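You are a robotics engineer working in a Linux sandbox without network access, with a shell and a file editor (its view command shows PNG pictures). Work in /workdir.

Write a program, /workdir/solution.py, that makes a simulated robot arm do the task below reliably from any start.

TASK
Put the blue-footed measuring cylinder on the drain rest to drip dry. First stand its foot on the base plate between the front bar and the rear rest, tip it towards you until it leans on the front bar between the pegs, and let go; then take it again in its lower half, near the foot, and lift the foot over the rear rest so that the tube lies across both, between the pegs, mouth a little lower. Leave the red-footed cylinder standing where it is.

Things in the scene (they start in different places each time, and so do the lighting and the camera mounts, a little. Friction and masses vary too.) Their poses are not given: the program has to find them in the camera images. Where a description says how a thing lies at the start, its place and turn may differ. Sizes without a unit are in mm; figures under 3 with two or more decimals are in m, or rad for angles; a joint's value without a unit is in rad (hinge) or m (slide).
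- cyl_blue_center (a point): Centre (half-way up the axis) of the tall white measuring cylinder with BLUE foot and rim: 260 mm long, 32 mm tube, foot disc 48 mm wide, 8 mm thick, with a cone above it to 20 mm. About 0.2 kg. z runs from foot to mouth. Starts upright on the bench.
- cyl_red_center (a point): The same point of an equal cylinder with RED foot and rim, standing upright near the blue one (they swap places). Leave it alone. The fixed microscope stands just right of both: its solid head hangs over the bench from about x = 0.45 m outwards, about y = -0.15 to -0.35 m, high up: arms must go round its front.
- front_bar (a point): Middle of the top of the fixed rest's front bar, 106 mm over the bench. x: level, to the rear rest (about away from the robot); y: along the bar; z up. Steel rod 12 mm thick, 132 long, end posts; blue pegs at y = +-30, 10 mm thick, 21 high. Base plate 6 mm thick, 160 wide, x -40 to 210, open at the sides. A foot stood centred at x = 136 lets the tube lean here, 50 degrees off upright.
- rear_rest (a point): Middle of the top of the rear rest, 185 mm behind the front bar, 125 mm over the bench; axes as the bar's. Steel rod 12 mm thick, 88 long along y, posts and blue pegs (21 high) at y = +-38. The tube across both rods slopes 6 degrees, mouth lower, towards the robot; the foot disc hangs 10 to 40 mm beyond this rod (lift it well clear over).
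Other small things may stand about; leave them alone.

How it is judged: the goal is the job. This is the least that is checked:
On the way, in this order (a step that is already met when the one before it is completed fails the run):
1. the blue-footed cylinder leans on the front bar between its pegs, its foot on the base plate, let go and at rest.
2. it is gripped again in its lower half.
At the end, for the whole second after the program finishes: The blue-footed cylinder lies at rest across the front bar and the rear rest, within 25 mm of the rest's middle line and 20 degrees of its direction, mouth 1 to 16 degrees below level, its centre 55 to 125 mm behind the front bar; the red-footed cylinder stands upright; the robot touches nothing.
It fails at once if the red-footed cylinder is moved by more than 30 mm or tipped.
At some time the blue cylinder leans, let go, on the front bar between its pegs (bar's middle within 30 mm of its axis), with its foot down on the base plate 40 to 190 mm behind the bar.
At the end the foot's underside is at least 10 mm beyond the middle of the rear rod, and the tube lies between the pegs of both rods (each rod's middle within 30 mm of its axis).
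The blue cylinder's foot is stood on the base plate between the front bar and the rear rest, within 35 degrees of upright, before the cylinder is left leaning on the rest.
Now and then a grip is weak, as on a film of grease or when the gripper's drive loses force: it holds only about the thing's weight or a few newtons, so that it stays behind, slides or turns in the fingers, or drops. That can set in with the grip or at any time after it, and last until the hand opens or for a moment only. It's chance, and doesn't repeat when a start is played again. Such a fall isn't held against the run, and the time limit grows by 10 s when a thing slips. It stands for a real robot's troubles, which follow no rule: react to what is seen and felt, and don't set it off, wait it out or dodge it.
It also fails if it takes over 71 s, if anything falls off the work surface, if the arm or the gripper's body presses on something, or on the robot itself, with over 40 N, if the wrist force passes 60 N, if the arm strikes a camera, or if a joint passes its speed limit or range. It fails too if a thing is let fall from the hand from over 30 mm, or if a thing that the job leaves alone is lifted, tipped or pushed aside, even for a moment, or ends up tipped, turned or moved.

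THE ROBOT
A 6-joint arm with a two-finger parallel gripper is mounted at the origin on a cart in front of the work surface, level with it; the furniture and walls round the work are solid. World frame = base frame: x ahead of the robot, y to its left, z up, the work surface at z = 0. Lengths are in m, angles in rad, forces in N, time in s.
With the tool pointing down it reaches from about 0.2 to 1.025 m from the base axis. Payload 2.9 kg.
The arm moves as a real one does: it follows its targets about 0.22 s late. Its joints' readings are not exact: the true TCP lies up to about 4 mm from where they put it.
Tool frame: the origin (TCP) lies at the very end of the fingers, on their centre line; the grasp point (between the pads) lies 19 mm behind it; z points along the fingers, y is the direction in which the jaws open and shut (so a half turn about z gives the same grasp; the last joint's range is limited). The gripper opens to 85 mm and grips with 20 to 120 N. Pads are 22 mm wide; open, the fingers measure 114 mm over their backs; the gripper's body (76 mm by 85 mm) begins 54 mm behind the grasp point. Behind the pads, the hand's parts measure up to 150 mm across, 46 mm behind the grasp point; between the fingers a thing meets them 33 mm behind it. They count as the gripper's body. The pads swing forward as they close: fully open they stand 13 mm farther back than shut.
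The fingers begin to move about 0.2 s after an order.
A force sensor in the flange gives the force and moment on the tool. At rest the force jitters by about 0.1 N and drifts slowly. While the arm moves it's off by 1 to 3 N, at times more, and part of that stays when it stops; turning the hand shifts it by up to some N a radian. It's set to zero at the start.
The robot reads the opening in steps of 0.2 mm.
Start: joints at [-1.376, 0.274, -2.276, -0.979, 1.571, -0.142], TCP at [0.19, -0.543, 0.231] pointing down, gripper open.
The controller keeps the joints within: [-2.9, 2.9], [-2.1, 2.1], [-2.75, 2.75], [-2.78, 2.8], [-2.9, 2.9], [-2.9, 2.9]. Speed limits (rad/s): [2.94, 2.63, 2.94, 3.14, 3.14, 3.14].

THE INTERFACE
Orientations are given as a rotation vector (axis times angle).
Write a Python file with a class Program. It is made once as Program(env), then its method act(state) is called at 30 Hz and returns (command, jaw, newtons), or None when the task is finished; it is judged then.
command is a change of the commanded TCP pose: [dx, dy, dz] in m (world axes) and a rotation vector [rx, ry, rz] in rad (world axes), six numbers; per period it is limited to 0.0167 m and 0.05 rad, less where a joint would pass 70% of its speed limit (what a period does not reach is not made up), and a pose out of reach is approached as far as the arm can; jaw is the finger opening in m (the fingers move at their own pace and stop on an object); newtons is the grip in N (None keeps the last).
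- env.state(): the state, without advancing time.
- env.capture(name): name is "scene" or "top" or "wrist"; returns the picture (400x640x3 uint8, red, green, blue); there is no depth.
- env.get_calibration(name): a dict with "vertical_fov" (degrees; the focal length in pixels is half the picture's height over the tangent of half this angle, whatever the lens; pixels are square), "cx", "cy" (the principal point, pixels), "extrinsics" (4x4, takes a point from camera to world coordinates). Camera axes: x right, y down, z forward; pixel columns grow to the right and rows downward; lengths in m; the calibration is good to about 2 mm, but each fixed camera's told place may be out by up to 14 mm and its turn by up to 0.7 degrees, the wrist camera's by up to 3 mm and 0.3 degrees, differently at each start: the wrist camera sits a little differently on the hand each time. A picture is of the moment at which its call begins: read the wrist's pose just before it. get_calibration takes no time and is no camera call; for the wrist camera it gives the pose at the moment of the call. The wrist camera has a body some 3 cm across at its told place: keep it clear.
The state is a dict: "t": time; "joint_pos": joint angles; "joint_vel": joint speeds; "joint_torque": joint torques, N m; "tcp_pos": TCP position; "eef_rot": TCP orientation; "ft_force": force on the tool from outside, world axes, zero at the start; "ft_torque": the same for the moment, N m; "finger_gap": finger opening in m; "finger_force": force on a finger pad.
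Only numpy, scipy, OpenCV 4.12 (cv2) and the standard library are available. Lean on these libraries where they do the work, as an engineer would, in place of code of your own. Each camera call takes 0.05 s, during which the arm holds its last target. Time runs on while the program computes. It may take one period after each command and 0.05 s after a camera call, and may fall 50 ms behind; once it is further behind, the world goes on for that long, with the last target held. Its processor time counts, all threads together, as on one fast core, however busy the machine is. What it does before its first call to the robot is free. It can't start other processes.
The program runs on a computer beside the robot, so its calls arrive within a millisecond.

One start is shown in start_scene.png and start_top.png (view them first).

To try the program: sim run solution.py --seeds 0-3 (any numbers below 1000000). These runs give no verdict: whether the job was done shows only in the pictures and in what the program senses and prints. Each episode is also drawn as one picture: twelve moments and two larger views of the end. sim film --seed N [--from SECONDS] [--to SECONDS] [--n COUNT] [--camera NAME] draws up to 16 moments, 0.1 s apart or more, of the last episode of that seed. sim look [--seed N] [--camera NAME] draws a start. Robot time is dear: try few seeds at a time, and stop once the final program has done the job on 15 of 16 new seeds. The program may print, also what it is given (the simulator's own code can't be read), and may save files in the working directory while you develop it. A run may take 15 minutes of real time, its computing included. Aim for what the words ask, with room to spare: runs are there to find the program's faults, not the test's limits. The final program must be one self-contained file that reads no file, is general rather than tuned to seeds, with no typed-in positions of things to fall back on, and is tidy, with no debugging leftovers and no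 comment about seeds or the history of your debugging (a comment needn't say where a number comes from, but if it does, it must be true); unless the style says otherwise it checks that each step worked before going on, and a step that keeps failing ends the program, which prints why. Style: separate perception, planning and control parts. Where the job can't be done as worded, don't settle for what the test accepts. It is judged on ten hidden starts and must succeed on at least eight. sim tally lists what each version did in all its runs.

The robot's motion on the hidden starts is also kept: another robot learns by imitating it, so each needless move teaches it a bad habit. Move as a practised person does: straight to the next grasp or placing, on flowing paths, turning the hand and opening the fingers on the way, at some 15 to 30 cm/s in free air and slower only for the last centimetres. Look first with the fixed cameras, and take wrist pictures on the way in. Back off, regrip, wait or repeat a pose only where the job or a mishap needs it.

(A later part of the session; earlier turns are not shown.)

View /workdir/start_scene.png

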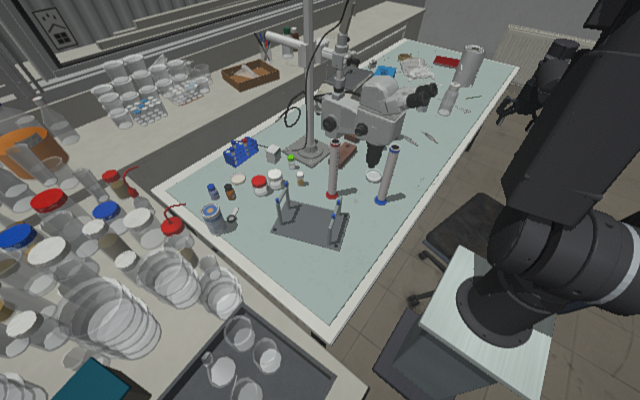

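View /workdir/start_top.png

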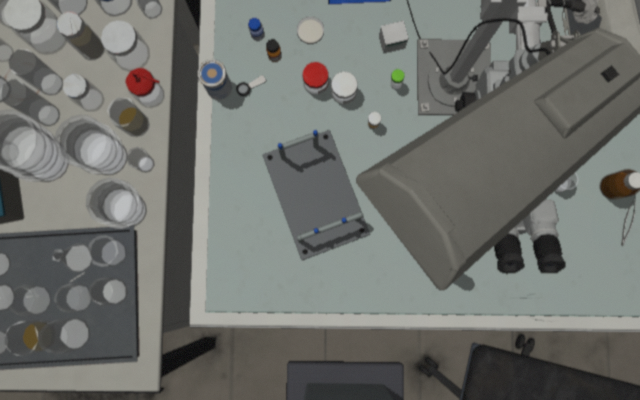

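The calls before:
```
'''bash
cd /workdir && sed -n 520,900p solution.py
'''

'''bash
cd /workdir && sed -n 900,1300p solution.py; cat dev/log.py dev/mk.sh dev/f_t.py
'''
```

```text
    q6 = -np.arctan2(turn[:, 1, 2], turn[:, 1, 0])
    knee = wrist - WRIST_LINK * (np.sin(slope)[:, None] * ahead + np.cos(slope)[:, None] * UP)
    out, high = (knee * ahead).sum(1), knee[:, 2] - SHOULDER_Z
    cosine = (out ** 2 + high ** 2 - UPPER_ARM ** 2 - FOREARM ** 2) / (2 * UPPER_ARM * FOREARM)
    bend = np.arccos(np.clip(cosine, -1, 1))
    q2 = np.arctan2(out, high) - np.arctan2(FOREARM * np.sin(bend), UPPER_ARM + FOREARM * np.cos(bend))
    joints = np.c_[q1, q2, -bend, wrap(slope - q2 - bend), q5, q6]
    elbow = SHOULDER_Z * UP + UPPER_ARM * (np.sin(q2)[:, None] * ahead + np.cos(q2)[:, None] * UP)
    excess = np.max([(np.abs(joints) - JOINT_RANGE + 0.03).max(1), cosine - 0.97, 0.25 - q5], 0)
    return joints, (elbow + SIDE_OFFSET * left, knee, wrist, left), excess


def tool_at(joints):
    """The tool's pose for joint angles."""
    q1, q2, q3, q4, q5, q6 = joints
    links = frame([(0, 0, SHOULDER_Z), (0, SIDE_OFFSET, UPPER_ARM), (0, 0, FOREARM),
                   (0, 0, WRIST_LINK), (0, -HAND_LENGTH, 0)], [q1, 0, 0, q5, 0], [q2, -q3, q4, -q6, 0])
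    links[-1, :3, :3] = FLANGE_TURN
    return np.linalg.multi_dot(links)


def capsule_distance(points, start, end, radius):
    line = np.subtract(end, start)
    share = np.clip(((points - start) * line).sum(-1) / (line * line).sum(-1), 0, 1)
    return np.linalg.norm(points - start - share[..., None] * line, axis=-1) - radius


def spheres_at(poses, spheres):
    centres = np.einsum("nij,kj->nki", poses[:, :3, :3], spheres[:, :3]) + poses[:, None, :3, 3]
    return centres, spheres[:, 3]


def spline(controls, count):
    """Points along a smooth curve from the first control point to the last."""
    controls = np.array(controls, float)
    knots = np.r_[0, 0, np.linspace(0, 1, len(controls) - 1), 1, 1]
    return BSpline(knots, controls, 2)(np.linspace(0, 1, count))


def pose_spline(controls, count):
    """Poses along a smooth curve through control rows (x, y, z, yaw, pitch, roll)."""
    rows = spline(controls, count)
    return frame(rows[:, :3], *rows[:, 3:].T)


def tool_row(tool):
    """A tool pose as a control row, with the angles counted from the hand pointing down."""
    return np.r_[tool[:3, 3], Rotation.from_matrix((tool @ HAND_DOWN)[:3, :3]).as_euler("ZYX")]


def tool_spline(controls, count):
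    return pose_spline(controls, count) @ HAND_DOWN


def straight(start, end, count=30):
    share = np.linspace(0, 1, count)
    poses = frame(start[:3, 3] + share[:, None] * (end - start)[:3, 3])
    poses[:, :3, :3] = Slerp([0, 1], Rotation.from_matrix([start[:3, :3], end[:3, :3]]))(share).as_matrix()
    return poses


def starting_at(tool, path):
    """The path bent so that it starts at the given pose and rejoins its course half-way."""
    fading = straight(np.linalg.inv(path[0]) @ tool, np.eye(4), len(path))
    return path @ fading[np.minimum(2 * np.arange(len(path)), len(path) - 1)]


def backed_off(tool, distance):
    return tool @ frame([0, 0, -distance])


def grip_pose(height, angle, bank=0.0, depth=PAD_DEPTH):
    """The tool's pose in the frame of the cylinder that it grips; bank turns it round the tube."""
    return frame([0, 0, height], bank, angle) @ HAND_DOWN @ frame([0, 0, depth])


def heading_of(cylinder):
    """The direction from the mouth to the foot, seen from above."""
    return np.arctan2(-cylinder[1, 2], -cylinder[0, 2])


def facing(cylinder, yaw):
    """The same cylinder, turned about its axis until its y lies square to the direction yaw."""
    return turned_to(frame(cylinder[:3, 3], yaw, -tilt_of(cylinder)), cylinder[:3, 2])


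def levelled(cylinder):
    """The same tilted cylinder with its y axis level."""
    return facing(cylinder, heading_of(cylinder))


def tipped(standing, tilts):
    """Poses of a cylinder rolled over the front edge of its foot."""
    return standing @ frame([-FOOT_R, 0, 0], pitch=-np.asarray(tilts)) @ frame([FOOT_R, 0, 0])


class Planner:
    """Makes tool paths from the scene's estimate and picks those with room to spare."""

    COARSE, FINE = 20, 120            # poses per path, for weighing it and for following it
    BLOCKED = 20.0                    # the cost of a collision or a pose out of reach

    def __init__(self, scene):
        self.scene = scene

    def costs(self, paths, grip=None, blue=None):
        """Travel plus penalties for tight spots; grip is given while the cylinder is carried."""
        paths = np.array(paths)
        tools = paths.reshape(-1, 4, 4)
        joints, (elbow, knee, wrist, left), excess = solve_joints(tools)
        links = np.stack([(2 * knee + wrist) / 3, (knee + 2 * wrist) / 3, knee, knee - 0.11 * left,
                          (elbow + knee) / 2 - 0.08 * left, elbow - 0.11 * left], 1)
        hand = spheres_at(tools, HAND)
        arm = (links, np.array([0.042, 0.042, 0.055, 0.065, 0.055, 0.075]))
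        low = [hand] if grip is None else [hand, spheres_at(tools @ np.linalg.inv(grip), CYLINDER)]
        red, into_rest = self.scene.red[:3, 3], np.linalg.inv(self.scene.rest)
        squeeze = np.zeros(len(tools))

        def keep(distance, margin):
            np.maximum(squeeze, 1 - distance.min(1) / margin, out=squeeze)

        shoulder = SHOULDER_Z * UP + SIDE_OFFSET * left
        keep(capsule_distance(hand[0], shoulder[:, None], elbow[:, None], 0.065) - hand[1], 0.050)
        keep(links[..., 2] - arm[1], 0.040)
        for centres, radii in low + [arm]:
            keep(capsule_distance(centres, red, red + 0.25 * UP, 0.020) - radii, 0.045)
            keep(capsule_distance(centres, 0 * UP, 0.25 * UP, 0.09) - radii, 0.020)
            for corner, opposite in FURNITURE:
                outside = np.maximum(corner - centres, centres - opposite)
                keep(np.linalg.norm(np.maximum(outside, 0), axis=-1) - radii, 0.030)
        for centres, radii in low:
            local = transform(into_rest, centres)
            for bar in REST_BARS:
                keep(capsule_distance(local, *bar) - radii, 0.018)
        if blue is not None:
            keep(capsule_distance(hand[0], blue[:3, 3], transform(blue, 0.245 * UP), TUBE_R) - hand[1], 0.008)
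        squeeze, excess = squeeze.reshape(len(paths), -1), excess.reshape(len(paths), -1)
        blocked = (squeeze > np.maximum(1.15, squeeze[:, :1] + 0.1)) | (excess > 0)
        penalty = (2.0 * squeeze ** 2 + self.BLOCKED * blocked).max(1)
        turning = np.abs(np.diff(joints.reshape(len(paths), -1, 6), axis=1)).max(2)
        travel = np.linalg.norm(np.diff(paths[..., :3, 3], axis=1), axis=2).sum(1)
        return travel + 0.08 * turning.sum(1) + penalty + self.BLOCKED * (turning.max(1) > 1.5)

    def _cheapest(self, costs, what):
        if np.min(costs) >= self.BLOCKED:
            raise Failure(f"no clear path {what}")
        return int(np.argmin(costs))

    # Reaching for the cylinder

    def _reach_controls(self, tool, goal):
        """Control rows from the tool's pose to a grip, round the microscope's front if need be."""
        start, end = tool_row(tool), tool_row(goal)
        near = tool_row(backed_off(goal, 0.06))
        if np.linalg.norm(start[:3] - end[:3]) < 0.07 and abs(start[3] - end[3]) < 0.3:
            return [start, (start + end) / 2, end]
        over = tool_row(backed_off(goal, 0.13))
        over[2] = max(over[2], 0.335)
        over[4] *= 0.8
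        if start[1] > FURNITURE[0, 1, 1]:
            away = tool_row(backed_off(tool, 0.05))
            above = np.r_[away[:2], max(away[2], 0.335), away[3], 0.5 * away[4], 0]
            return [start, *([away, above] if start[2] < 0.335 else []), over, near, end]
        beside = [MICROSCOPE_FRONT - 0.135, FURNITURE[0, 0, 1], 0.335, -0.6, 0, 0]
        past = [MICROSCOPE_FRONT - 0.09, FURNITURE[0, 1, 1] + 0.15, 0.375, 0.35 * end[3], 0.1, 0]
        return [start, beside, past, over, near, end]

    def _mouth_options(self, tool, blue):
        """Ways to a grip below the standing cylinder's mouth, costed with the carry that follows."""
        grip = grip_pose(*MOUTH_GRIP)
        yaws = (*np.radians(np.arange(-20, 141, 16)), tool_row(tool)[3])
        stances = [frame(blue[:3, 3], yaw) for yaw in yaws]
        options = [self._reach_controls(tool, stance @ grip) for stance in stances]
        costs = self.costs([tool_spline(rows, self.COARSE) for rows in options], blue=blue)
        totals = np.full(len(costs), self.BLOCKED)
        for index in np.argsort(costs):
            if costs[index] + 0.25 < totals.min():
                totals[index] = costs[index] + self._carry_options(stances[index], grip)[1].min()
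        return options, totals

    def reach_mouth(self, tool):
        options, costs = self._mouth_options(tool, self.scene.blue)
        return tool_spline(options[self._cheapest(costs, "to the cylinder's mouth")], self.FINE)

    def reach_foot(self, tool):
        """Path along the leaning tube to a grip as near its foot as the rear rest allows."""
        blue = levelled(self.scene.blue)
        options = []
        lift = self._lift(blue, self.COARSE)
        grips = [grip_pose(*style) for style in FOOT_GRIPS]
        for goal in blue @ grips:
            rows = [tool_row(tool), tool_row(backed_off(tool, 0.055)),
                    tool_row(backed_off(goal, 0.105)), tool_row(backed_off(goal, 0.04)), tool_row(goal)]
            if np.linalg.norm((goal - tool)[:3, 3]) < 0.09:
                rows = [rows[0], tool_row(backed_off(goal, 0.03)), rows[-1]]
            options.append(rows)
        costs = (self.costs([tool_spline(rows, self.COARSE) for rows in options])
                 + self.costs([lift @ grip for grip in grips])
                 + [6.0 * height + 0.5 * bank for height, _, bank in FOOT_GRIPS])
        return tool_spline(options[self._cheapest(costs, "to the cylinder's foot")], self.FINE)

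    # Moving it

    def _carry_options(self, stance, grip):
        """Ways of carrying the upright cylinder into the rest's open side, low ones preferred."""
        rest = self.scene.rest
        local = np.linalg.inv(rest) @ stance
        (x, y, z), yaw = local[:3, 3], np.arctan2(local[1, 0], local[0, 0])
        start, gate = np.array([x, y]), np.array([STAND_X - 0.015, np.clip(y, -0.085, 0.085)])
        aside = (gate - start)[::-1] * [-1, 1]
        styles = [*product([CARRY_HEIGHT], (0, -0.25, 0.25, -0.5, 0.5), (0.5, 0.1, 0.9)),
                  *product([0.075, 0.180], (0, -0.35, 0.35, 0.7), (0.2, 0.7))]
        options = []
        for height, swerve, turned in styles:
            height = max(height, z + 0.008)
            options.append([[x, y, z, yaw, 0, 0], [x, y, height + 0.002, yaw, 0, 0],
                            [*((start + gate) / 2 + swerve * aside), height, yaw * (1 - turned), 0, 0],
                            [*gate, height, 0.25 * yaw * (1 - turned), 0, 0],
                            [STAND_X, 0, (height + CARRY_HEIGHT) / 2, 0, 0, 0],
                            [STAND_X, 0, PLATE_TOP + HOVER, 0, 0, 0]])
        costs = self.costs([rest @ pose_spline(rows, self.COARSE) @ grip for rows in options], grip)
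        return options, costs + [2.0 * style[0] for style in styles]

    def carry(self, tool, grip):
        options, costs = self._carry_options(tool @ np.linalg.inv(grip), grip)
        rows = options[self._cheapest(costs, "from the cylinder to the rest")]
        return starting_at(tool, self.scene.rest @ pose_spline(rows, self.FINE) @ grip)

    def tip(self, tool, grip):
        """Path that rolls the standing cylinder over its foot's edge until it meets the front bar."""
        rest = self.scene.rest
        foot = (np.linalg.inv(rest) @ tool @ np.linalg.inv(grip))[:3, 3]
        standing = frame(foot, np.arctan2(foot[1], foot[0]))
        on_plate = frame([*foot[:2], PLATE_TOP])
        tilt = brentq(lambda t: rod_gap(*tipped(on_plate, t)[:3, [3, 2]].T, FRONT_BAR), 0.2, 1.3)
        return starting_at(tool, rest @ tipped(standing, np.linspace(0, tilt, self.FINE)) @ grip)

    def _along_bar(self, rows, count):
        """Cylinder poses that lead the foot along rows of (x, z, the tube's gap over the front bar)."""
        x, z, gap = spline(rows, count).T
        feet = np.c_[x, 0 * x, z]
        return self.scene.rest @ frame(feet, pitch=-tilt_on_bar(feet, gap))

    def _lift(self, cylinder, count):
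        x, _, z = (np.linalg.inv(self.scene.rest) @ cylinder)[:3, 3]
        clear_x, clear_z = REAR_ROD[0] - 0.040, REAR_ROD[2] + ROD_R + FOOT_R + 0.020
        rows = [(x, z, 0.0)]
        if x < REAR_ROD[0] and z < clear_z - 0.020:
            rows += [(min(x + 0.012, clear_x), 0.65 * z + 0.35 * clear_z, 0.004), (clear_x, clear_z, 0.008)]
        else:
            rows += [(x, clear_z, 0.004)]
        rows += [(LAID_X, clear_z + 0.004, 0.005), (LAID_X, LAID_Z + HOVER / 2, HOVER / 2)]
        return self._along_bar(rows, count)

    def lift_over(self, tool, grip):
        """Path that lifts the foot over the rear rod and ends with the tube just above both rods."""
        return starting_at(tool, self._lift(tool @ np.linalg.inv(grip), self.FINE) @ grip)

    # After a mishap

    def _flat_spot(self, foot):
        """A place near the foot where it can stand without straddling the plate's edge."""
        spot = transform(np.linalg.inv(self.scene.rest), foot)
        room = FOOT_R + 0.008
        if abs(plate_margin(spot)) < room:
            on_top = plate_margin(spot) > 0 and spot[2] > PLATE_TOP / 2
            spot[1] = np.copysign(PLATE_HALF_WIDTH + (-room if on_top else room), spot[1])
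        spot[2] = floor_height(spot) + HOVER
        return transform(self.scene.rest, spot)

    def stand_down(self, tool):
        """Path that rights the cylinder, which has slipped in the hand, and stands it down nearby."""
        blue = self.scene.blue
        upright = turned_to(blue, UP)
        upright[:3, 3] = self._flat_spot(blue[:3, 3])
        return straight(blue, upright) @ np.linalg.inv(blue) @ tool

    def lay_down(self, tool):
        """Path that puts the slipped foot down: on the rear rod if it is past it, else on the plate."""
        grip = np.linalg.inv(levelled(self.scene.blue)) @ tool
        x, _, z = self.scene.blue_on_rest[:3, 3]
        if z > REAR_ROD[2] and x > REAR_ROD[0] + 0.005:
            if grip[2, 3] > 0.055:
                return self.lift_over(tool, grip)
            return straight(tool, shifted(tool, -max(z - LAID_Z, 0.002) * UP))
        low_x, low_z = np.clip(x, STAND_X - 0.020, STAND_X - 0.005), PLATE_TOP + 0.019 + HOVER
        rows = [(x, z, 0.0), (min(x, STAND_X + 0.005), z, 0.0), (low_x, low_z, 0.0)]
        return starting_at(tool, self._along_bar(rows, self.FINE) @ grip)

    def _raise(self, cylinder, spin, drag, count):
        """Cylinder poses that raise it on its foot's edge while spinning it about its axis.

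        The foot is drawn `drag` towards where the mouth lay, which takes the hand the same way.
        """
        share, heading = np.linspace(0, 1, count), heading_of(cylinder)
        edge = transform(cylinder, [-FOOT_R, 0, 0]) + 0.003 * np.sqrt(share)[:, None] * UP
        poses = (frame(edge, heading, tilt_of(cylinder) * (share - 1))
                 @ frame([FOOT_R, 0, 0], spin * np.clip(1.4 * share - 0.4, 0, 1)))
        foot = poses[-1, :3, 3]
        spot = self._flat_spot(foot - drag * np.array([np.cos(heading), np.sin(heading), 0]))
        poses[:, :3, 3] += share[:, None] ** 2 * (spot - foot)
        poses[:, 2, 3] += 0.05 * drag * np.sin(np.pi * share)
        return poses

    def reach_fallen(self, tool):
        """Path to a grip on the fallen cylinder, and the style in which it can then be raised."""
        blue = levelled(self.scene.blue)
        styles = list(product(np.radians([0, -60, 60, -120, 120, -175, 175]), (0.0, 0.09, 0.16)))
        raises = [self._raise(blue, *style, self.COARSE) for style in styles]
        options = []
        for height, angle, flip in product((0.225, 0.19, 0.15), np.radians([64, 80, 100]), (0, np.pi)):
            grip = grip_pose(height, angle, depth=0.007) @ frame([0, 0, 0], flip)
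            rows = self._reach_controls(tool, blue @ grip)
            cost = self.costs([tool_spline(rows, self.COARSE)])[0]
            if cost < self.BLOCKED:
                costs = cost + self.costs([poses @ grip for poses in raises], grip)
                options += [(costs[i], rows, grip, i) for i in np.flatnonzero(costs < self.BLOCKED)]
        for _, rows, grip, i in sorted(options, key=lambda option: option[0])[:40]:
            standing = raises[i][-1]
            if self._mouth_options(standing @ grip, standing)[1].min() < self.BLOCKED:
                return tool_spline(rows, self.FINE), styles[i]
        raise Failure("no clear way to pick up the fallen cylinder")

    def raise_fallen(self, tool, style):
        blue = levelled(self.scene.blue)
        return self._raise(blue, *style, self.FINE) @ np.linalg.inv(blue) @ tool

    def look_out(self, tool, number):
        """Path up to one of several poses over the bench from which to look for the cylinder."""
        x, y = transform(self.scene.rest, [(0.08, -0.10, 0), (-0.10, -0.05, 0), (0.15, 0.05, 0)][number])[:2]
        away = tool_row(backed_off(tool, 0.08))
        above = np.r_[away[:2], max(away[2], 0.36), away[3:]]
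        return tool_spline([tool_row(tool), away, above, [x, y, 0.42, 0, -0.15, 0]], self.FINE)


# ------------------------------------------------------------------------------- control

PERIOD = 1 / 30
PICTURE_TIME = 0.05
MAX_STEP, MAX_TURN = 0.0165, 0.049
OPEN_WIDE, OPEN_NARROW = 0.076, 0.062
GRIP_FORCE = 20.0                     # light, so that the tube gives way in the fingers if pressed
BUMP_FORCE = 30.0                     # a rise in wrist force that stops a move


class FrictionTrim:
    """Joint offsets that make up for the servos' friction, which puts the hand up to 9 mm off.

    A joint trails its target by a dead band. The servos take that up by themselves, but only
    while the whole arm moves slowly; the offset supplies what they have not taken up.
    """

    DEAD_BAND = np.array([0.0034, 0.0061, 0.0044, 0.0030, 0.0036, 0.0044])
    SLOW, TAKE_UP_RATE = 0.2, 3.0

    def __init__(self, time, joints):
        self.time, self.joints = time - PERIOD, joints
        self.direction, self.taken_up = np.zeros(6), np.zeros(6)

    def trimmed(self, time, joints):
        elapsed, change = time - self.time, joints - self.joints
        self.time, self.joints = time, joints
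        self.direction = np.clip(self.direction + change / 0.001, -1, 1)
        if np.abs(change).max() < self.SLOW * elapsed:
            self.taken_up += ((self.direction * self.DEAD_BAND - self.taken_up)
                              * (1 - np.exp(-self.TAKE_UP_RATE * elapsed)))
        return joints + self.direction * self.DEAD_BAND - self.taken_up


class Arm:
    """Follows tool paths. Its motions are generators that yield one command per period."""

    def __init__(self, state):
        self.sense(state)
        self.target = self.commanded = self.tool
        self.trim = FrictionTrim(self.time, np.array(state["joint_pos"]))
        self.jaw = state["finger_gap"]
        self.time_to_go = 0.0

    def sense(self, state):
        self.state, self.time = state, state["t"]
```

```text
        self.state, self.time = state, state["t"]

    @property
    def force(self):
        return np.array(self.state["ft_force"])

    @property
    def tool(self):
        pose = frame(self.state["tcp_pos"])
        pose[:3, :3] = Rotation.from_rotvec(self.state["eef_rot"]).as_matrix()
        return pose

    @property
    def holding(self):
        return abs(self.state["finger_gap"] - 2 * TUBE_R) < 0.008

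    @property
    def squeezing(self):
        return self.holding and self.state["finger_force"] > 0.4 * GRIP_FORCE

    def step(self, goal):
        """Commands a pose, as far as the controller takes it in one period; returns whether it did."""
        self.target = goal
        wanted, last = solve_joints(np.array([goal, self.commanded]))[0]
        joints = self.trim.trimmed(self.time, wanted)
        trimmed = tool_at(joints)
        shift = (trimmed - self.commanded)[:3, 3]
        turn = cv2.Rodrigues(trimmed[:3, :3] @ self.commanded[:3, :3].T)[0].ravel()
        share = 1 / max(1.0, np.linalg.norm(shift) / MAX_STEP, np.linalg.norm(turn) / MAX_TURN,
                        (np.abs(joints - last) / (0.65 * JOINT_SPEED * PERIOD)).max())
        self.commanded = shifted(self.commanded, share * shift)
        self.commanded[:3, :3] = cv2.Rodrigues(share * turn)[0] @ self.commanded[:3, :3]
        yield share * np.r_[shift, turn], self.jaw, GRIP_FORCE
        return share == 1.0

    def hold(self, seconds, until=lambda: False):
        end = self.time + seconds
        while self.time < end and not until():
            yield from self.step(self.target)

    def halt(self):
        """Calls the target back to where the hand is."""
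        here = self.tool
        while not (yield from self.step(here)):
            pass

    @staticmethod
    def _timetable(path, speed, spin, creep):
        """Times for the path's poses: ramps at both ends, and a slow last two centimetres."""
        steps = np.linalg.norm(np.diff(path[:, :3, 3], axis=0), axis=1)
        turns = Rotation.from_matrix(path[:, :3, :3])
        joints = np.abs(np.diff(solve_joints(path)[0], axis=0))
        speeds = np.minimum(speed, creep + 3.0 * np.maximum(steps[::-1].cumsum()[::-1] - 0.012, 0))
        spans = np.max([steps / speeds, (turns[1:] * turns[:-1].inv()).magnitude() / spin,
                        (joints / (0.42 * JOINT_SPEED)).max(1), np.full(len(steps), 1e-4)], 0)
        done = spans.cumsum() - spans / 2
        pace = np.minimum(1.0, np.sqrt(np.minimum(done / 0.17, (spans.sum() - done) / 0.08)))
        return np.r_[0, (spans / pace).cumsum()], turns

    def follow(self, path, speed, spin=0.9, creep=0.06, bump=BUMP_FORCE, interrupt=None, offset=None):
        """Runs along a path; returns False if a bump or interrupt() stopped it.

        offset() gives a shift of the path's end that is blended in on the way.
        """
        times, turns = self._timetable(path, speed, spin, creep)
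        slerp = Slerp(times, turns)
        clock, before, calm, shift = 0.0, self.time - PERIOD, self.force, np.zeros(3)
        while True:
            elapsed, before = min(self.time - before, 2.5 * PERIOD), self.time
            clock = min(clock + elapsed, times[-1])
            self.time_to_go = times[-1] - clock
            if offset:
                shift += (offset() - shift) * elapsed / np.clip(self.time_to_go, elapsed, 0.4)
            goal = frame(shift + [np.interp(clock, times, column) for column in path[:, :3, 3].T])
            goal[:3, :3] = slerp(clock).as_matrix()
            arrived = yield from self.step(goal)
            if np.linalg.norm(self.force - calm) > bump and np.linalg.norm(self.force) > np.linalg.norm(calm):
                yield from self.halt()
                return False
            if arrived and clock == times[-1]:
                return True
            if interrupt and interrupt():
                return False

    def touch_down(self):
        """Sinks the hand a few millimetres, until what it holds is borne from below."""
        start, free = self.target, self.force[2]
        for sunk in np.arange(1, 28) * 0.008 * PERIOD:
            if self.force[2] > free + 4.0:
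                yield from self.step(shifted(start, ((self.tool - start)[2, 3] + 0.0015) * UP))
                return
            free += 0.2 * (self.force[2] - free) if self.force[2] < free + 1.5 else 0.0
            yield from self.step(shifted(start, -sunk * UP))

    def close(self):
        """Shuts the fingers and waits until they stop; returns whether they squeeze the tube."""
        self.jaw = 0.0
        yield from self.hold(1.0, lambda: self.squeezing or self.state["finger_gap"] < 0.02)
        yield from self.hold(PERIOD)
        return self.squeezing

    def release(self):
        self.jaw = OPEN_NARROW
        loose = max(self.state["finger_gap"], 2 * TUBE_R) + 0.004
        yield from self.hold(1.0, lambda: self.state["finger_gap"] > loose)


# ---------------------------------------------------------------------------------- task

class Program:
    MAX_TRIES = 4

    def __init__(self, env):
        self.env = env
        self.arm = self.scene = self.planner = None
        self.last_picture = -np.inf
        self.has_stood = False
        self.steps = self.run()

    def act(self, state):
        self.arm = self.arm or Arm(state)
        self.arm.sense(state)
        try:
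            return next(self.steps, None)
        except Failure as failure:
            print(f"Giving up: {failure}.")
            return None

    def run(self):
        """Does whichever step the cylinder's pose calls for, until it lies across the rest."""
        self.scene = Scene([self.view("scene"), self.view("top")])
        self.planner = Planner(self.scene)
        tries = Counter()
        while step := self.next_step():
            tries[step] += 1
            if tries[step] > self.MAX_TRIES:
                raise Failure(f"the step '{step.__name__}' failed {self.MAX_TRIES} times")
            trouble = yield from step()
            if trouble:
                print(f"At {self.arm.time:.1f} s {trouble}; looking at the cylinder again.")
                yield from self.find_cylinder(on_bar=step == self.lay_across and tries[step] < 3)
        yield from self.withdraw()

    def next_step(self):
        foot, axis = self.scene.blue_on_rest[:3, [3, 2]].T
        support = self.scene.support
        if support == "standing":
            return self.stand_and_lean
        if support in ON_BAR and self.has_stood:
            laid = support == "across" and abs(foot[0] - LAID_X) < 0.010
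            return None if laid else self.lay_across
        if abs(support_errors("lying", foot, axis)[0]) < 0.015:
            return self.raise_fallen
        raise Failure("the cylinder is caught in a pose from which it cannot be taken")

    # Looking

    def view(self, name):
        view = View(self.env, name)
        self.arm.time += PICTURE_TIME
        self.last_picture = self.arm.time
        return view

    def all_views(self):
        return [self.view(name) for name in CAMERAS]

    def wrist_view_every(self, interval):
        if self.arm.time - self.last_picture < interval:
            return None
        self.scene.allow_drift()
        return self.view("wrist")

    def find_cylinder(self, on_bar):
        """Lets go and finds the cylinder at rest, moving the arm out of the way if need be."""
        arm, scene = self.arm, self.scene
        yield from arm.release()
        for lookout in range(4):
            before, misses = None, 0
            for _ in range(20):
                yield from arm.hold(0.15)
                views = self.all_views()
                found = scene.search_blue(views) or on_bar and scene.search_blue_on_bar(views)
                ends = transform(scene.blue, [0 * UP, LENGTH * UP]) if found else None
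                if found and before is not None and np.abs(ends - before).max() < 0.005:
                    return
                before, misses = ends, 0 if found else misses + 1
                if misses == 3:
                    break
            if lookout < 3:
                yield from arm.follow(self.planner.look_out(arm.target, lookout), 0.28, creep=0.28)
        raise Failure("the cylinder was not found at rest after a mishap")

    # Moves shared by the steps

    def reach(self, path, things, marker):
        """Goes to a grip, correcting it by wrist pictures; stops short if they do not show the marker."""
        arm, scene = self.arm, self.scene
        spot = transform(np.linalg.inv(scene.blue), path[-1, :3, 3])[2] * UP
        planned = transform(scene.blue, spot)
        regrip = np.linalg.norm((path[-1] - path[0])[:3, 3]) < 0.1      # it has only just been seen
        seen = {marker} if regrip else set()

        def look():
            if 0.1 < arm.time_to_go < 2.4 and (view := self.wrist_view_every(0.27)):
                seen.update(scene.update([view], 0.025, things))
            return arm.time_to_go < 0.45 and marker not in seen

        arm.jaw = OPEN_WIDE
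        return (yield from arm.follow(path, 0.28, interrupt=look,
                                      offset=lambda: transform(scene.blue, spot) - planned))

    def grip_on_cylinder(self):
        """The tool's pose in the frame of the cylinder, which the fingers have centred."""
        tool = self.arm.tool
        held = np.linalg.inv(tool) @ self.scene.blue
        held = turned_to(held, held[:3, 2] * [1, 0, 1])
        held[1, 3] = 0.0
        blue = tool @ held
        yaw = tool_row(tool)[3] if self.scene.support == "standing" else heading_of(blue)
        return np.linalg.inv(facing(blue, yaw)) @ tool

    def slip_watch(self, grip, marker, tolerance, interval):
        """A check that says whether a marker on the held cylinder has since moved in the hand."""
        def place(view):
            return self.scene.held_marker(view, self.arm.tool @ np.linalg.inv(grip), marker)

        first = place(self.view("wrist"))

        def slipped():
            if not (view := self.wrist_view_every(interval)):
                return False
            self.scene.update([view], 0.015, ("pegs",))
            now = place(view)
            return first is not None and (now is None or np.linalg.norm(now - first) > tolerance)

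        return slipped

    def move_held(self, plan, speed, grip, marker, tolerance):
        """Takes the cylinder along a planned path; returns False if it slips or catches.

        If the grip slackens, the hand stops; it goes on if the grip returns with nothing moved.
        """
        arm, scene = self.arm, self.scene
        slipped = self.slip_watch(grip, marker, tolerance, 0.27)
        for _ in range(2):
            planned = scene.rest[:3, 3]
            if (yield from arm.follow(plan(arm.target, grip), speed, creep=0.05,
                                      interrupt=lambda: not arm.squeezing or slipped(),
                                      offset=lambda: scene.rest[:3, 3] - planned)):
                return True
            slackened = not arm.squeezing
            yield from arm.hold(0.3)
            if not (slackened and arm.squeezing) or slipped():
                break
        return False

    def put_down_slipped(self, grip, marker, plan):
        """Measures how the cylinder now sits in the hand and, if it still does, puts it down."""
        arm, scene = self.arm, self.scene
        spare = arm.state["finger_gap"] - 2 * TUBE_R
        if abs(spare) > 0.012 or arm.state["finger_force"] < 0.2:
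            return
        sideways = 0.008 + max(spare, 0.0) / 0.025
        scene.expect_blue(arm.tool @ np.linalg.inv(grip), (0.012, 0.0015, 0.015), (sideways, 0.12),
                          pivot=grip[2, 3])
        if marker not in scene.update(self.all_views(), 0.08, ("blue",)):
            return
        rests_on_something = self.slip_watch(np.linalg.inv(scene.blue) @ arm.tool, marker, 0.006, 0.12)
        if (yield from arm.follow(plan(arm.target), 0.06, creep=0.04, bump=9.0, interrupt=rests_on_something)):
            yield from arm.touch_down()

    def let_go(self, grip, support):
        yield from self.arm.release()
        self.scene.expect_blue(self.arm.tool @ np.linalg.inv(grip), 0.008, 0.04, support, LENGTH / 2)

    # The steps; each returns None, or what went wrong

    def stand_and_lean(self):
        arm, planner = self.arm, self.planner
        if not (yield from self.reach(planner.reach_mouth(arm.target), ("pegs", "red", "blue"), RIM)):
            return "the cylinder was not where it was expected"
        if not (yield from arm.close()):
            return "the grip below the mouth did not take"
        grip = self.grip_on_cylinder()
        if not (yield from self.move_held(planner.carry, 0.19, grip, RIM, 0.004)):
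            yield from self.put_down_slipped(grip, RIM, planner.stand_down)
            return "the cylinder slipped while it was carried"
        yield from arm.touch_down()
        self.has_stood = True
        if not (yield from arm.follow(planner.tip(arm.target, grip), 0.16, interrupt=lambda: not arm.holding)):
            yield from arm.hold(0.3)
            yield from self.put_down_slipped(grip, RIM, planner.stand_down)
            return "the cylinder slipped or caught while it was tipped"
        yield from arm.hold(0.1)
        yield from self.let_go(grip, "leaning")

    def lay_across(self):
        arm, scene, planner = self.arm, self.scene, self.planner
        if not (yield from self.reach(planner.reach_foot(arm.target), ("pegs", "blue"), FOOT)):
            return "the cylinder was not seen resting on the front bar"
        if not (yield from arm.close()):
            return "the grip near the foot did not take"
        grip = self.grip_on_cylinder()
        if not (yield from self.move_held(planner.lift_over, 0.14, grip, FOOT, 0.007)):
            yield from self.put_down_slipped(grip, FOOT, planner.lay_down)
            return "the cylinder slipped while its foot was lifted"
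        yield from arm.hold(0.15)
        yield from self.let_go(grip, "across")
        yield from self.withdraw()
        if FOOT not in scene.update(self.all_views(), 0.025, ("blue",)):
            return "the cylinder was not seen lying across the rest"

    def raise_fallen(self):
        arm = self.arm
        path, style = self.planner.reach_fallen(arm.target)
        if not (yield from self.reach(path, ("pegs", "blue"), RIM)):
            return "the fallen cylinder was not where it was expected"
        if not (yield from arm.close()):
            return "the grip on the fallen cylinder did not take"
        grip = np.linalg.inv(self.scene.blue) @ arm.tool
        if not (yield from arm.follow(self.planner.raise_fallen(arm.target, style), 0.16,
                                      interrupt=lambda: not arm.holding)):
            return "the cylinder slipped while it was raised"
        yield from arm.touch_down()
        yield from self.let_go(grip, "standing")

    def withdraw(self):
        """Backs the open hand away until it is well clear of the cylinder."""
        tool = self.arm.target
        distance = 0.07 - transform(np.linalg.inv(tool), transform(self.scene.blue, 0.08 * UP))[2]
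        if distance > 0.02:
            yield from self.arm.follow(straight(tool, backed_off(tool, distance)), 0.2, creep=0.2)
import sys, pickle, numpy as np, os
sys.path.insert(0,'/workdir')
import importlib.util
sp=importlib.util.spec_from_file_location('sol','/workdir/solution.py');S=importlib.util.module_from_spec(sp);sp.loader.exec_module(S)
np.set_printoptions(suppress=True,precision=4,linewidth=170)
class Env:
    def __init__(s,e): s.e=e; s.f=None; s.t=0
    def get_calibration(s,n):
        s.c=s.e.get_calibration(n)
        if s.f is None:
            s.id='%04d'%(int(abs(s.c['extrinsics'][0][3])*1e7)%10000); print('ID',s.id); s.f=open(f'/workdir/d/r{s.id}.pk','wb')
        return s.c
    def capture(s,n):
        im=s.e.capture(n); pickle.dump(('pic',n,s.t,s.c,im),s.f); return im
class Program:
    def __init__(s,env): s.env=Env(env); s.p=S.Program(s.env)
    def fault(s,st,c): return c
    def act(s,st):
        s.env.t=st['t']; c=s.p.act(st)
        if c is not None: c=s.fault(st,c)
        pickle.dump(('st',st,s.p.arm.target,c),s.env.f); s.env.f.flush()
        if c is None: print('end',st['t'],s.p.scene.support,s.p.scene.blue_on_rest[:3,3],s.p.scene.blue_on_rest[:3,2],getattr(S,'DEBUG',''))
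        return c
# name grip delay duration
cp dev/log.py dev/f_$1.py; cat >> dev/f_$1.py <<F
    n=0;t0=None;was=False;over=False
    def fault(s,st,c):
        shut=c[1]<.01
        if shut and not s.was: s.n+=1
        s.was=shut
        if s.n==$2 and shut and s.t0 is None and st['finger_force']>8: s.t0=st['t'];print('fault at',s.t0+$3+.2)
        if s.n==$2 and shut and s.t0 is not None and $3<=st['t']-s.t0<$3+$4: return c[0],.0330,c[2]
        return c
F
import sys, pickle, numpy as np, os
sys.path.insert(0,'/workdir')
import importlib.util
sp=importlib.util.spec_from_file_location('sol','/workdir/solution.py');S=importlib.util.module_from_spec(sp);sp.loader.exec_module(S)
np.set_printoptions(suppress=True,precision=4,linewidth=170)
class Env:
    def __init__(s,e): s.e=e; s.f=None; s.t=0
    def get_calibration(s,n):
        s.c=s.e.get_calibration(n)
        if s.f is None:
            s.id='%04d'%(int(abs(s.c['extrinsics'][0][3])*1e7)%10000); print('ID',s.id); s.f=open(f'/workdir/d/r{s.id}.pk','wb')
        return s.c
    def capture(s,n):
        im=s.e.capture(n); pickle.dump(('pic',n,s.t,s.c,im),s.f); return im
class Program:
    def __init__(s,env): s.env=Env(env); s.p=S.Program(s.env)
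    def fault(s,st,c): return c
    def act(s,st):
        s.env.t=st['t']; c=s.p.act(st)
        if c is not None: c=s.fault(st,c)
        pickle.dump(('st',st,s.p.arm.target,c),s.env.f); s.env.f.flush()
        if c is None: print('end',st['t'],s.p.scene.support,s.p.scene.blue_on_rest[:3,3],s.p.scene.blue_on_rest[:3,2],getattr(S,'DEBUG',''))
        return c
    n=0;t0=None;was=False;over=False
    def fault(s,st,c):
        shut=c[1]<.01
        if shut and not s.was: s.n+=1
        s.was=shut
        if s.n==1 and shut and s.t0 is None and st['finger_force']>8: s.t0=st['t'];print('fault at',s.t0+1.0+.2)
        if s.n==1 and shut and s.t0 is not None and 1.0<=st['t']-s.t0<1.0+99: return c[0],.04,c[2]
        return c
    _act=act
    def act(s,st):
        if s.t0 is not None and s.n==1 and st['t']-s.t0<1.75:
            st=dict(st,finger_gap=.0314,finger_force=22.);s.p.last_picture=st['t']
        return s._act(st)
```

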